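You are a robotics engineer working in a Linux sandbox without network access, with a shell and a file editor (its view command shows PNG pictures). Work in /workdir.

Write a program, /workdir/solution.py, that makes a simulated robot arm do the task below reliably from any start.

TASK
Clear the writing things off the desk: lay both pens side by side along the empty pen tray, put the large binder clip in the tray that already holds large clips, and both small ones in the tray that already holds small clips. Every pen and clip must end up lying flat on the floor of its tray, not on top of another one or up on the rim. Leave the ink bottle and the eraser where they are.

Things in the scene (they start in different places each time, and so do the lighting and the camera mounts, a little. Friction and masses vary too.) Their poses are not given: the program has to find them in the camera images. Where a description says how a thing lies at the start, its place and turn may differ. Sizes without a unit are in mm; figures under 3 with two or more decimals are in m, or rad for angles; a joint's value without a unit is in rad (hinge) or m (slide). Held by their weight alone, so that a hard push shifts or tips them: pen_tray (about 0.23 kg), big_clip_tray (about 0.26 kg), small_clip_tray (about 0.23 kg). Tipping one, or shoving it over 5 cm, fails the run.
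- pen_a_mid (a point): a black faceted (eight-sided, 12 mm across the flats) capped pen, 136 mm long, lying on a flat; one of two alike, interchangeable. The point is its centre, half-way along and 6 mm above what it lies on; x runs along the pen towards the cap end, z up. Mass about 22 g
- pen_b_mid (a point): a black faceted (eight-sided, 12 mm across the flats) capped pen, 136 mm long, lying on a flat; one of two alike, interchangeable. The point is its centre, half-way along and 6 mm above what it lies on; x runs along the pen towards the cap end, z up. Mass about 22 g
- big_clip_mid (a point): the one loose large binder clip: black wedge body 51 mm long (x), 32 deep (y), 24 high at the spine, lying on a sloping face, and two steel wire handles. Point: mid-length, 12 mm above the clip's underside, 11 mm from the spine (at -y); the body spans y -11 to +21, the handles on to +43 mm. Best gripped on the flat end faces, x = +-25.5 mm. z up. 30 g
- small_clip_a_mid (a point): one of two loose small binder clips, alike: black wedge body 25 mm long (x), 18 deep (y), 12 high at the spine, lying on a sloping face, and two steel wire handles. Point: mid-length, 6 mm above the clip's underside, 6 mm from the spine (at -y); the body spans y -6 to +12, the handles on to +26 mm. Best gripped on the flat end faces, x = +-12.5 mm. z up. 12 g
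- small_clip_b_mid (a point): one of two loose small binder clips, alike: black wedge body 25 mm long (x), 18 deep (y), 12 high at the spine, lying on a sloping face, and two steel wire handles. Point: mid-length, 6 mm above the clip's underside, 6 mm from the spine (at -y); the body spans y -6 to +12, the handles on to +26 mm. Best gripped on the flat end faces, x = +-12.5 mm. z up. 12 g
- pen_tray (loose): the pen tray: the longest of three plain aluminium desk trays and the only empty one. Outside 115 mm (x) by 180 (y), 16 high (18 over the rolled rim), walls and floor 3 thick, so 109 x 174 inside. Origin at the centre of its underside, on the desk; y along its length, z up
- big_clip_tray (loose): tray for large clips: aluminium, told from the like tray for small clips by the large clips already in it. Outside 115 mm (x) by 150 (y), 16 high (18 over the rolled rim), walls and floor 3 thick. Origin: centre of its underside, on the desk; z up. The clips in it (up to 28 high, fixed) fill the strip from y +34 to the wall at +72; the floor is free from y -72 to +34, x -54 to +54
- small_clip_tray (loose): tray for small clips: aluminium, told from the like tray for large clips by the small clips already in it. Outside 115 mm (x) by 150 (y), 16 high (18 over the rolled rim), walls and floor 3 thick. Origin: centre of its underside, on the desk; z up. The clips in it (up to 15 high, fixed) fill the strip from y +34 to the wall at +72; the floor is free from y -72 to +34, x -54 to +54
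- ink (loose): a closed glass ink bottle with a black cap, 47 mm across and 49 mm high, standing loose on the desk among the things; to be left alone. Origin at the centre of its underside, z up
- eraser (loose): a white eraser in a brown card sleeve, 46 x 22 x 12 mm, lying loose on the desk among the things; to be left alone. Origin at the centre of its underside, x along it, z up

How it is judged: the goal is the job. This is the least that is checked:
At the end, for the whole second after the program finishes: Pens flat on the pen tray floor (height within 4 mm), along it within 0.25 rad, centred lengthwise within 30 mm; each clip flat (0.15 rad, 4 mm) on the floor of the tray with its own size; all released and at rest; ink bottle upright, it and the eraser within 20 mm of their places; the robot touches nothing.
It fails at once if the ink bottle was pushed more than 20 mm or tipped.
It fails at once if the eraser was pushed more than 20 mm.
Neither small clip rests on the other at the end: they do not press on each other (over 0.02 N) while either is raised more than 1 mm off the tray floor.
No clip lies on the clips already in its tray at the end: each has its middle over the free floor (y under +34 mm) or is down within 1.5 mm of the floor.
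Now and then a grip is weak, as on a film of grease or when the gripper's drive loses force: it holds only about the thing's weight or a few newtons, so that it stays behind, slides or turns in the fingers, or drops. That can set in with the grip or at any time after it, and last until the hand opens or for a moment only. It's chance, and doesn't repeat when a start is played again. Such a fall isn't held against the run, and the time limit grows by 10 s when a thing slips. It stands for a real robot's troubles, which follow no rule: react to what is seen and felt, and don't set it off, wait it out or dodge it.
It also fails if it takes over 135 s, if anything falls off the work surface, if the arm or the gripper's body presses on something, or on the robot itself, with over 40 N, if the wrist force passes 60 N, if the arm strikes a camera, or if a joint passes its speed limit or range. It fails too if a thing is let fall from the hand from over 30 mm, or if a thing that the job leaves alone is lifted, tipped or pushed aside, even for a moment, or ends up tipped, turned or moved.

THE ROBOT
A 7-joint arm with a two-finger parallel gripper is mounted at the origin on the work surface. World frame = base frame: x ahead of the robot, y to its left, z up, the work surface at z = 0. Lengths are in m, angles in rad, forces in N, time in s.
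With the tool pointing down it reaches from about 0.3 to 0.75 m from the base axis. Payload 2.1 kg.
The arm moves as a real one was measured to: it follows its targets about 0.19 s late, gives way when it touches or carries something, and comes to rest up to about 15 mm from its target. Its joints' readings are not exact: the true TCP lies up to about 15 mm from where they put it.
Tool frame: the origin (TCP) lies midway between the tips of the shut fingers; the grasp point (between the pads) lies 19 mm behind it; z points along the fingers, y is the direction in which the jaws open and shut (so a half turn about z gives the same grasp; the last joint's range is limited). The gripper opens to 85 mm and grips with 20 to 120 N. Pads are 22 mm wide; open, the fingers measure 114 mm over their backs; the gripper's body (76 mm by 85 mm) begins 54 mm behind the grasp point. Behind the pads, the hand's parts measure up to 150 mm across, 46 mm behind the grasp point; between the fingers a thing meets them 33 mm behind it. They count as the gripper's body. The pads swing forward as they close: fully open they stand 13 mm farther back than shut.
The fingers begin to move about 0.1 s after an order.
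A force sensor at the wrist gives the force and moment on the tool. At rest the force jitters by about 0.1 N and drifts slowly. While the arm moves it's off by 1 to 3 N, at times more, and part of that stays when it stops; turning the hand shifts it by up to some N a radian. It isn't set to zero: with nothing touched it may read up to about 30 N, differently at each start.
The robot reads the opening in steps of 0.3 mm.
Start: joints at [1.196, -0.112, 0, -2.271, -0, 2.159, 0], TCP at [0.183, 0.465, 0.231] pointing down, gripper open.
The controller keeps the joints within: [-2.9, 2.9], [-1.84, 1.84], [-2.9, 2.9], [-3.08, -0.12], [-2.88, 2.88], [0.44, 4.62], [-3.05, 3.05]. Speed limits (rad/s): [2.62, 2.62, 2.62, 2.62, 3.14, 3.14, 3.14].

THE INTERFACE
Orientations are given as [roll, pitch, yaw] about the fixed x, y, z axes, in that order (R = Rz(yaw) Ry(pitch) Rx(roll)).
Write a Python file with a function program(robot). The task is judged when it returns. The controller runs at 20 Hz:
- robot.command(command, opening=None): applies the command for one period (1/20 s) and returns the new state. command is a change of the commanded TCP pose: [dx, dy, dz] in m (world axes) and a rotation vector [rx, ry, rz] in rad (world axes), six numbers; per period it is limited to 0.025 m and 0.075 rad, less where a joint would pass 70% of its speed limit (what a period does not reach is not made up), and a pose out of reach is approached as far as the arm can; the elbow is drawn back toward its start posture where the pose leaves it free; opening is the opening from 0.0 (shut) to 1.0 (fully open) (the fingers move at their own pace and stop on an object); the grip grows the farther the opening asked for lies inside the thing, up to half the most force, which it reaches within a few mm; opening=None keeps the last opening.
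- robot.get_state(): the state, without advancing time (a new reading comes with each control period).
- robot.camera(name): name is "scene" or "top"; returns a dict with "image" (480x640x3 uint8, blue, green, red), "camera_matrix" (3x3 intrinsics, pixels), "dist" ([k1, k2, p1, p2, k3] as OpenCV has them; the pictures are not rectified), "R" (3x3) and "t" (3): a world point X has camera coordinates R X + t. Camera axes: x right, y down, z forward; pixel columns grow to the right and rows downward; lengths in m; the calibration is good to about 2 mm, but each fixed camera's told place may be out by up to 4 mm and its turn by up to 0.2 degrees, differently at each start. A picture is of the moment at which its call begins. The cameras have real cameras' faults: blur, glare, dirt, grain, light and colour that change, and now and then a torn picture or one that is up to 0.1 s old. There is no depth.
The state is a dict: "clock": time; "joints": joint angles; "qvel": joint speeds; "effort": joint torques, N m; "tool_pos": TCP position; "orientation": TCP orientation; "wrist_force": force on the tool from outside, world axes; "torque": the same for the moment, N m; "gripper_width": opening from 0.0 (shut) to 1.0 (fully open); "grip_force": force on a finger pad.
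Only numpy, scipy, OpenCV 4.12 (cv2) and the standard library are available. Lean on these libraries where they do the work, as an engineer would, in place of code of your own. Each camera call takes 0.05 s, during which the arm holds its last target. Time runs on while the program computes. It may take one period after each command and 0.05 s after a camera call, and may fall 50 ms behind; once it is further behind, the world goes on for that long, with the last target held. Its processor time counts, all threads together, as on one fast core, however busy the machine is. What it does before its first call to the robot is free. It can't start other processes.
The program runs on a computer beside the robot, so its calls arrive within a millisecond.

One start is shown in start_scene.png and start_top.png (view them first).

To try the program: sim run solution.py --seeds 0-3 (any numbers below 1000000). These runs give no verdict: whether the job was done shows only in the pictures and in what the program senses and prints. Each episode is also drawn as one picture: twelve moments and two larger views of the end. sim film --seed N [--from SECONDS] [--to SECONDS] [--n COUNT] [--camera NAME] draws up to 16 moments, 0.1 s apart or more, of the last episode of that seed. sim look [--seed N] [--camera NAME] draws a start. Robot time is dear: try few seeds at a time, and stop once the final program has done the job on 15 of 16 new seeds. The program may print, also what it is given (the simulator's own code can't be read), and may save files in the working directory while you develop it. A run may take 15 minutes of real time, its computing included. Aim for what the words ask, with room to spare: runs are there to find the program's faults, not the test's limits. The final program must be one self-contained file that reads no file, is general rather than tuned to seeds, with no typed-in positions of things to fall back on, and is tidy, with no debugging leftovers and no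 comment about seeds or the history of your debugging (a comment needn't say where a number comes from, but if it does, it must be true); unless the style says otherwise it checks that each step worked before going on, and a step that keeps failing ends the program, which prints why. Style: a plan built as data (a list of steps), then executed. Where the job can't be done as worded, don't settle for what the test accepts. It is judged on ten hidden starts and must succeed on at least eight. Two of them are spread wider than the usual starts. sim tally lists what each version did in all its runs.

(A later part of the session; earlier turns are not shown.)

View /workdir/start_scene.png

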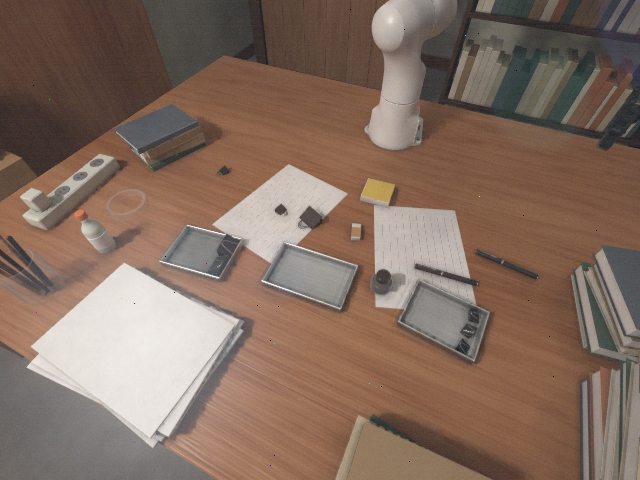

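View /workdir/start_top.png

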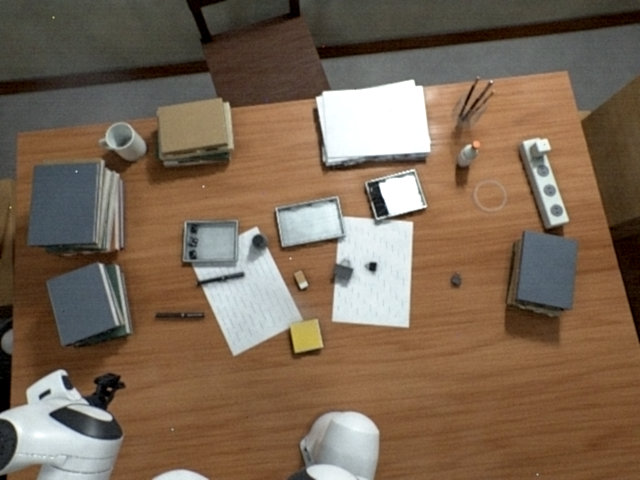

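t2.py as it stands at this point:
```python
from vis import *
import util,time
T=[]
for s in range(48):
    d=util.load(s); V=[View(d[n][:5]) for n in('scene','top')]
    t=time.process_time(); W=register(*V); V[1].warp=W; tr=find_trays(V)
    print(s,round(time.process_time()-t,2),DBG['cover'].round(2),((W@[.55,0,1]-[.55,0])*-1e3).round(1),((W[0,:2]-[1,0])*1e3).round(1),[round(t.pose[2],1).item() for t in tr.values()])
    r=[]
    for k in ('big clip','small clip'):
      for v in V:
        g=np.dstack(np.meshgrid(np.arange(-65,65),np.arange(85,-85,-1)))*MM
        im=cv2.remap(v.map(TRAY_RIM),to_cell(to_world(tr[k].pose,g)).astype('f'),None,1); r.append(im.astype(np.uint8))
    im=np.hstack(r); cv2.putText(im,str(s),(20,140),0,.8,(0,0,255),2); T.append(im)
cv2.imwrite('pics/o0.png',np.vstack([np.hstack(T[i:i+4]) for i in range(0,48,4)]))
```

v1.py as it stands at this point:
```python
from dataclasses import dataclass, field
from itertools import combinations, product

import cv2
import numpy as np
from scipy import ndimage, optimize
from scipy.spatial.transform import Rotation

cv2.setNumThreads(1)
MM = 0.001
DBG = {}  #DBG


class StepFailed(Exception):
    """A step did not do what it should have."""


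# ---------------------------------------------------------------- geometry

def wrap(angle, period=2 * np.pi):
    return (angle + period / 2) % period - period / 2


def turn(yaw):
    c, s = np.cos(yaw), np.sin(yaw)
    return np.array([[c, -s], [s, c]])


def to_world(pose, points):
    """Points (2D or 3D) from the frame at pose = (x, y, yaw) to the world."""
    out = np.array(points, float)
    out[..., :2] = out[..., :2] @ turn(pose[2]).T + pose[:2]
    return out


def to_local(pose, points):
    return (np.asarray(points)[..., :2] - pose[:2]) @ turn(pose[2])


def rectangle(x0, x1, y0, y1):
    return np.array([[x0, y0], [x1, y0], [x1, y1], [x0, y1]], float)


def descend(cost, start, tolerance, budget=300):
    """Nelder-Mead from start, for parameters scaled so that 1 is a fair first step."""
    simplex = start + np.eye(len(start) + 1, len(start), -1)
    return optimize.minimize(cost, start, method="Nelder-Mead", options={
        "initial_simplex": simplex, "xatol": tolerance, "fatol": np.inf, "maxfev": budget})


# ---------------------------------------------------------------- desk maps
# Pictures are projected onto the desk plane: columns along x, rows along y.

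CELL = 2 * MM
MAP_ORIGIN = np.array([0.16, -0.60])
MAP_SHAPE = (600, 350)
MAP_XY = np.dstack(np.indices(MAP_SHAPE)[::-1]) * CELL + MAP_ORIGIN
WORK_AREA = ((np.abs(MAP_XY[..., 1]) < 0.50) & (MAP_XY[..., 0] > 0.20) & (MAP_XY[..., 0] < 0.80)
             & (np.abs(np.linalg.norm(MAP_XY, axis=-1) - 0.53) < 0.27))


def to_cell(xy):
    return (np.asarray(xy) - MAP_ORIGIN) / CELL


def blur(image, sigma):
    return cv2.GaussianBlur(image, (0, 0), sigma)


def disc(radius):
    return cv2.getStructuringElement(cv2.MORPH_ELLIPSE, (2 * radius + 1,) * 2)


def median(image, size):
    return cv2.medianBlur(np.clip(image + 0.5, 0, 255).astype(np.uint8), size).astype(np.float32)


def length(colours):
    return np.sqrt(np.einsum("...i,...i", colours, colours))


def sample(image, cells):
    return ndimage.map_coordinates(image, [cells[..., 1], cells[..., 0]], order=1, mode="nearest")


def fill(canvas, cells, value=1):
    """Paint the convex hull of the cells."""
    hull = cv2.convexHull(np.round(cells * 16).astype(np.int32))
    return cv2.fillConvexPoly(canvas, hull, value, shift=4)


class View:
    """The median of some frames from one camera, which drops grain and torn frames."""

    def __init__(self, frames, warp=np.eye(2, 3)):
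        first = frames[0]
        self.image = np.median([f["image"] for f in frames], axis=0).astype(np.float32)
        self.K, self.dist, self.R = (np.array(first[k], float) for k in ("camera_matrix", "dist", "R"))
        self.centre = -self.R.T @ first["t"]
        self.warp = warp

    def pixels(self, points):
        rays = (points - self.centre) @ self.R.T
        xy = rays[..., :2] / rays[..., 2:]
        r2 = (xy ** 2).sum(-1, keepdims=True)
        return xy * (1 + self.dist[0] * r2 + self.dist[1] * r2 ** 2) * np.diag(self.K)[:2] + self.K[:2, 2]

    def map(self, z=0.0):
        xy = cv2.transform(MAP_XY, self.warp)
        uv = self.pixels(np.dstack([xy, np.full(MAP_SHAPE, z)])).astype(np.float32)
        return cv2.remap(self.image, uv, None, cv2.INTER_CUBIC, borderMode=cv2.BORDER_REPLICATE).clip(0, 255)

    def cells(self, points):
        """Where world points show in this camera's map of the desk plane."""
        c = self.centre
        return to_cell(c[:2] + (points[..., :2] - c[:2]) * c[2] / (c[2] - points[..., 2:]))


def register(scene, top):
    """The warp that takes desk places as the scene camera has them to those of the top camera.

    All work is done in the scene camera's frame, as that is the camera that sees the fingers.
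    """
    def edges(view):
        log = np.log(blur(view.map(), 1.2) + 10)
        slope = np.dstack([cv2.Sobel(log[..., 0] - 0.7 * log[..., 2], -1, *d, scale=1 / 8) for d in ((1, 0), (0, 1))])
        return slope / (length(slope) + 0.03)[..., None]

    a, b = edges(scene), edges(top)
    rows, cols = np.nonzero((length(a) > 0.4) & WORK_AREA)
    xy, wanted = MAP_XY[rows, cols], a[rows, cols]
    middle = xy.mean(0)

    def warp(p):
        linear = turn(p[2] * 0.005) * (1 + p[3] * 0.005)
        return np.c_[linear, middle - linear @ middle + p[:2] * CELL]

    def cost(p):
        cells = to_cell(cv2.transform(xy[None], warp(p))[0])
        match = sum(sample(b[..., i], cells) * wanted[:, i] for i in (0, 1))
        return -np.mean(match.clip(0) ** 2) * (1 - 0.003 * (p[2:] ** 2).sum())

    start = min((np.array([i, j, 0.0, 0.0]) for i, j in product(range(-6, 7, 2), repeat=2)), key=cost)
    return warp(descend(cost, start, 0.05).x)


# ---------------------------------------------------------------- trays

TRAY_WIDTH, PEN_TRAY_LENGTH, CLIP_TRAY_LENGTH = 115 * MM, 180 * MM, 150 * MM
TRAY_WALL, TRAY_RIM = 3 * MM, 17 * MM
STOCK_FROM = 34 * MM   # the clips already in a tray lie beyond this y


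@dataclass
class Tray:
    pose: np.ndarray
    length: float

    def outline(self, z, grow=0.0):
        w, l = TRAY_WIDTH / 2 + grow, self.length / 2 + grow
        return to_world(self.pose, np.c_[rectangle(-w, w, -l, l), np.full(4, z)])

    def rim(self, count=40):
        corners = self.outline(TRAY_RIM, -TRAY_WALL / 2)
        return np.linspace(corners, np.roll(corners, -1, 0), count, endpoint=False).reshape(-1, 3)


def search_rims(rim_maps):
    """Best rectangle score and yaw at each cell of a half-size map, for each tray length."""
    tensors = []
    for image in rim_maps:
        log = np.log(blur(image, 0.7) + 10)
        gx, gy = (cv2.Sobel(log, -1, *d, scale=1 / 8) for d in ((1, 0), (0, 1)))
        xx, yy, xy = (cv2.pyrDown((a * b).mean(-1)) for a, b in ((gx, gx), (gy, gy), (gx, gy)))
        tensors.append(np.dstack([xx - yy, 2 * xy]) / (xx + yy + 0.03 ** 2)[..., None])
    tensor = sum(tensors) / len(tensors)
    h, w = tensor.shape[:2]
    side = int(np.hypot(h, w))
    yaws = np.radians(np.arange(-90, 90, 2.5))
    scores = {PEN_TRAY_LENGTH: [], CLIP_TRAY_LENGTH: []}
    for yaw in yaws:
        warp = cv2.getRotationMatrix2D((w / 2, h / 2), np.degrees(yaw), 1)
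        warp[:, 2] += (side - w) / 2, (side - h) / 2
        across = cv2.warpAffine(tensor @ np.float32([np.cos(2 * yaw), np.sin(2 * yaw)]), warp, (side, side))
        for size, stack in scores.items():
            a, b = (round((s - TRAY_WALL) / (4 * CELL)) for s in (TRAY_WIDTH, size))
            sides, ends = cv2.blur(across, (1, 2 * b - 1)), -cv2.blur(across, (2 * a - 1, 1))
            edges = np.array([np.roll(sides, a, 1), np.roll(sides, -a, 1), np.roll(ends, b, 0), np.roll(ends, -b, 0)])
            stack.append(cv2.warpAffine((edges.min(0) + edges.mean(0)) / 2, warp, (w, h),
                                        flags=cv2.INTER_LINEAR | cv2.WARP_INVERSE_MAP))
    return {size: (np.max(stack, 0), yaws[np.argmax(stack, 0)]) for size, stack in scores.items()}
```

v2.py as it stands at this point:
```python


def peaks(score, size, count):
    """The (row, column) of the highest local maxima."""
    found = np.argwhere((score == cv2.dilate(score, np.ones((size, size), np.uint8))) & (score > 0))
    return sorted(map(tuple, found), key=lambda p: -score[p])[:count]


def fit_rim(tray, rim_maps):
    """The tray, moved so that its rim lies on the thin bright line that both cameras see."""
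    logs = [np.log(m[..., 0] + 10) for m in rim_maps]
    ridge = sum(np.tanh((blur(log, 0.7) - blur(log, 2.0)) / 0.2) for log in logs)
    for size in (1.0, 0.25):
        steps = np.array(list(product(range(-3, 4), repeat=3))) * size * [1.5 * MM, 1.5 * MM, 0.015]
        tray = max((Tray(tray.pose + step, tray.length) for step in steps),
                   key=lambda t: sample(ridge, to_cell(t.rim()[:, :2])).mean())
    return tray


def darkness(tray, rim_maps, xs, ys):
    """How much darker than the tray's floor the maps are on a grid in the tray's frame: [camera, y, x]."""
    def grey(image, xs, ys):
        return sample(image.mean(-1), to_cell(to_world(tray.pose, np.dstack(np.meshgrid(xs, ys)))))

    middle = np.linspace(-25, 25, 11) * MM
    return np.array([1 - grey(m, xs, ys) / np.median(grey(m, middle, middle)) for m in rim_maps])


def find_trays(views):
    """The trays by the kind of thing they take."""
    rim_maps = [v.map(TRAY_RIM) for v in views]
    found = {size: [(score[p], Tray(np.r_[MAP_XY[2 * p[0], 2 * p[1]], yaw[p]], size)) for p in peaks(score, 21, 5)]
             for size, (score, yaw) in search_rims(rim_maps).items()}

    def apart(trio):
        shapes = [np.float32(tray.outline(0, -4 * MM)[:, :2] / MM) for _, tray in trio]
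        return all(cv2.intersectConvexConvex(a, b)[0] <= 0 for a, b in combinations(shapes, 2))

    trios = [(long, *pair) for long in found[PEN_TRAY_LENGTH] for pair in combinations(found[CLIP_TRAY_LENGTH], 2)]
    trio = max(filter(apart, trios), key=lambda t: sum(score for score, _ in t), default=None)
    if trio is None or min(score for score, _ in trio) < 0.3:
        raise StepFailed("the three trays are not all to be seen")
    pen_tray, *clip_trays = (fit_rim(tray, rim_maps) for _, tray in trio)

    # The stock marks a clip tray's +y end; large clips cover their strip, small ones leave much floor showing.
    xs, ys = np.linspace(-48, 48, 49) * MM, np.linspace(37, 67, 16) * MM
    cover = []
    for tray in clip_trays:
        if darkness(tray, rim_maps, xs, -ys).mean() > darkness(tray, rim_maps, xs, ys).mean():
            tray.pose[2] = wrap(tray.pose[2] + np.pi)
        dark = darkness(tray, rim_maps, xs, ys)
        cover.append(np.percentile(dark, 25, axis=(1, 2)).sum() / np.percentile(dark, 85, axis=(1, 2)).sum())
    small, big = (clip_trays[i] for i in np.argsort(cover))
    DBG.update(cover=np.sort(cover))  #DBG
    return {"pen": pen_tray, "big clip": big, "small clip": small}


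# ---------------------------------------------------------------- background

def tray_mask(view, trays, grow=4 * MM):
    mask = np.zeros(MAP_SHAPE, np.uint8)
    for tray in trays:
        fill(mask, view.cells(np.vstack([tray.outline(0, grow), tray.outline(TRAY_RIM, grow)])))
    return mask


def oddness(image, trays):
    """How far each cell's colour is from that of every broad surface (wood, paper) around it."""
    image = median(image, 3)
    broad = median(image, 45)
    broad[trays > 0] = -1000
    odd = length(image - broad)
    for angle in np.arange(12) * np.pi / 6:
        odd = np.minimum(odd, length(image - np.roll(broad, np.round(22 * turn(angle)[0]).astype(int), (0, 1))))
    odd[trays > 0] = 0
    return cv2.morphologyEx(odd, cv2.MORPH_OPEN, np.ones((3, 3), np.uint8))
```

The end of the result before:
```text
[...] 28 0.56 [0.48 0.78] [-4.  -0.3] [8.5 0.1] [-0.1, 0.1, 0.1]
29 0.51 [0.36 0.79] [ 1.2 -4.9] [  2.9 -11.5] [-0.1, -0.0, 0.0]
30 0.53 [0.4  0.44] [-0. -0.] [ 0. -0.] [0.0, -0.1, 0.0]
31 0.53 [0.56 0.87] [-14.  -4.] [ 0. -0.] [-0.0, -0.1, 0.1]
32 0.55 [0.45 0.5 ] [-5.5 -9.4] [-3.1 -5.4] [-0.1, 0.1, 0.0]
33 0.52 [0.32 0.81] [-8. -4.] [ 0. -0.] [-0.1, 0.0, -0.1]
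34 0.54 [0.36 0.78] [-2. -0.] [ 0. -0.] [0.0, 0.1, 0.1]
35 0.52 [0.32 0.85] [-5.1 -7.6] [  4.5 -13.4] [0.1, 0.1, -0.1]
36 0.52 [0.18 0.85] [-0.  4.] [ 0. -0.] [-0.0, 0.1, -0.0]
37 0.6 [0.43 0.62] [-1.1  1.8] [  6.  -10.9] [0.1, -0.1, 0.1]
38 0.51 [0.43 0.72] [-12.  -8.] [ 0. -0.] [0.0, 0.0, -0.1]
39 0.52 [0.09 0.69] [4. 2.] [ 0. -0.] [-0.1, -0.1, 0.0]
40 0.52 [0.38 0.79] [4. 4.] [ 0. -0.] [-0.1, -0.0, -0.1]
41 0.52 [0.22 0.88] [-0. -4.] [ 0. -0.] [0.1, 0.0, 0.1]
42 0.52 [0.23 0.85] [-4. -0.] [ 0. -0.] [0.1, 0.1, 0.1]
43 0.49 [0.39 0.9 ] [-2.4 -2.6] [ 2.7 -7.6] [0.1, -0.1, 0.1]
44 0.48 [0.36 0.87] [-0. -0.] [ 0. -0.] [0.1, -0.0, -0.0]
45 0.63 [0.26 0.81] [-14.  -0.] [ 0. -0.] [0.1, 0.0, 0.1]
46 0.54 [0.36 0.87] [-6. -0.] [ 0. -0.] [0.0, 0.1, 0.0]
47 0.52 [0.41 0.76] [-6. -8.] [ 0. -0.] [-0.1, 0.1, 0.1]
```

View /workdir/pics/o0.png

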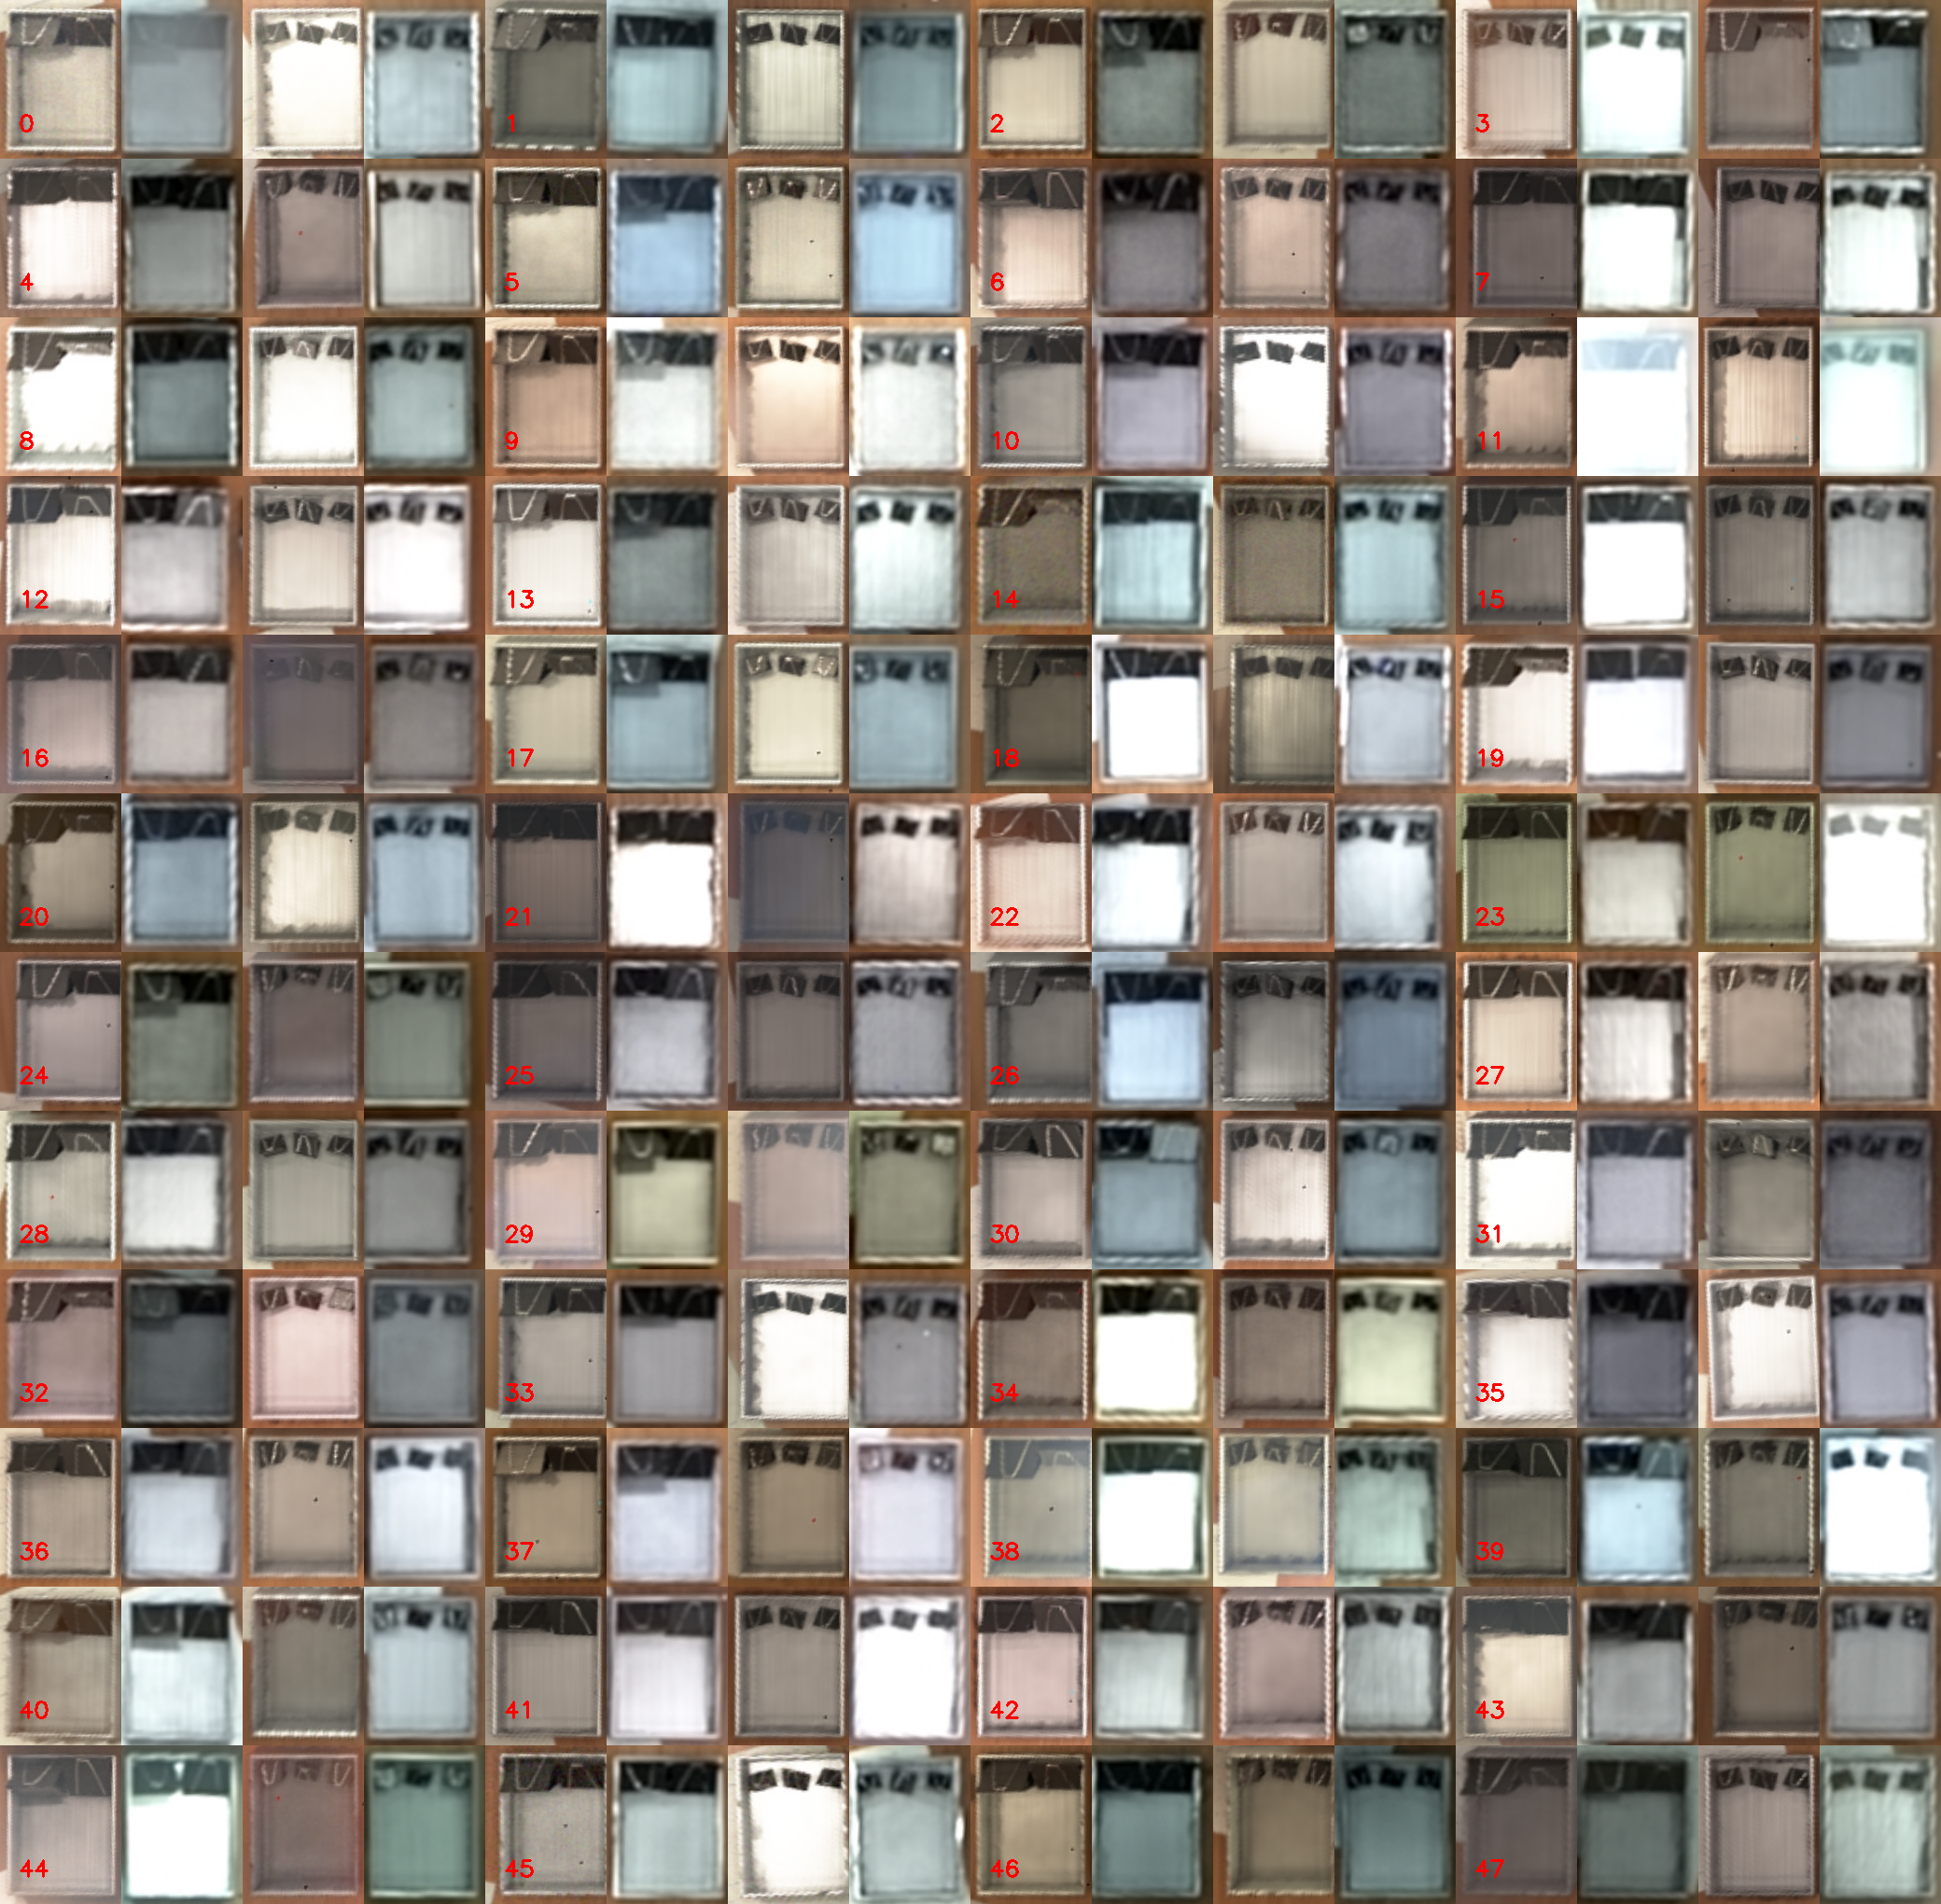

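```bash
cd /workdir; python3 - <<'E'
import re
s=open('v1.py').read()
s=s.replace("cv2.transform(MAP_XY, self.warp)","MAP_XY @ self.warp[:, :2].T + self.warp[:, 2]")
s=s.replace("to_cell(cv2.transform(xy[None], warp(p))[0])","to_cell(np.c_[xy, np.ones(len(xy))] @ warp(p).T)")
s=s.replace("def register(scene, top):","def register(scene, top, flat):").replace("& WORK_AREA)\n    xy, w","& flat)\n    xy, w")
s=s.replace("    All work is done","    It matches the edges inside the mask `flat`. All work is done").replace("as that is the camera that sees","\n    as that is the camera that sees").replace(", \n",",\n")
open('v1.py','w').write(s)
s=open('v2.py').read()
s=s.replace('''    pen_tray, *clip_trays = (fit''','''    scene, top = views
    top.warp = register(scene, top, WORK_AREA & (tray_mask(scene, [tray for _, tray in trio], 20 * MM) == 0))
    rim_maps[1] = top.map(TRAY_RIM)
    pen_tray, *clip_trays = (fit''')
a=s.index('    # The stock'); b=s.index('    DBG.up')
s=s[:a]+'''    # The stock marks a clip tray's +y end. Large clips make one dark band, small ones a row with gaps.
    xs, ys = np.linspace(-50, 50, 51) * MM, np.linspace(37, 63, 14) * MM
    cover = []
    for tray in clip_trays:
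        if darkness(tray, rim_maps, xs, -ys).mean() > darkness(tray, rim_maps, xs, ys).mean():
            tray.pose[2] = wrap(tray.pose[2] + np.pi)
        dark = darkness(tray, rim_maps, xs, ys)
        profile = dark.mean(1)
        gaps = np.abs(np.fft.rfft(profile)[:, 3]).sum() * 2 / len(xs)
        cover.append((dark[:, :3].mean((1, 2)).sum() - 3 * gaps) / np.percentile(dark, 85, axis=(1, 2)).sum())
    small, big = (clip_trays[i] for i in np.argsort(cover))
'''+s[b:]
s=s.replace("for m in rim_maps])\n\n\ndef find_trays","for m in rim_maps]).clip(0)\n\n\ndef find_trays").replace('the kind of thing they take."','the kind of thing they take. Registers the top view on the way."')
open('v2.py','w').write(s)
E
cat v1.py v2.py > vis.py; export OMP_NUM_THREADS=1; python3 t2.py
```

View /workdir/pics/o0.png

```text
Traceback (most recent call last):
  File "/workdir/t2.py", line 6, in <module>
    t=time.process_time(); W=register(*V); V[1].warp=W; tr=find_trays(V)
                             ~~~~~~~~^^^^
TypeError: register() missing 1 required positional argument: 'flat'
```

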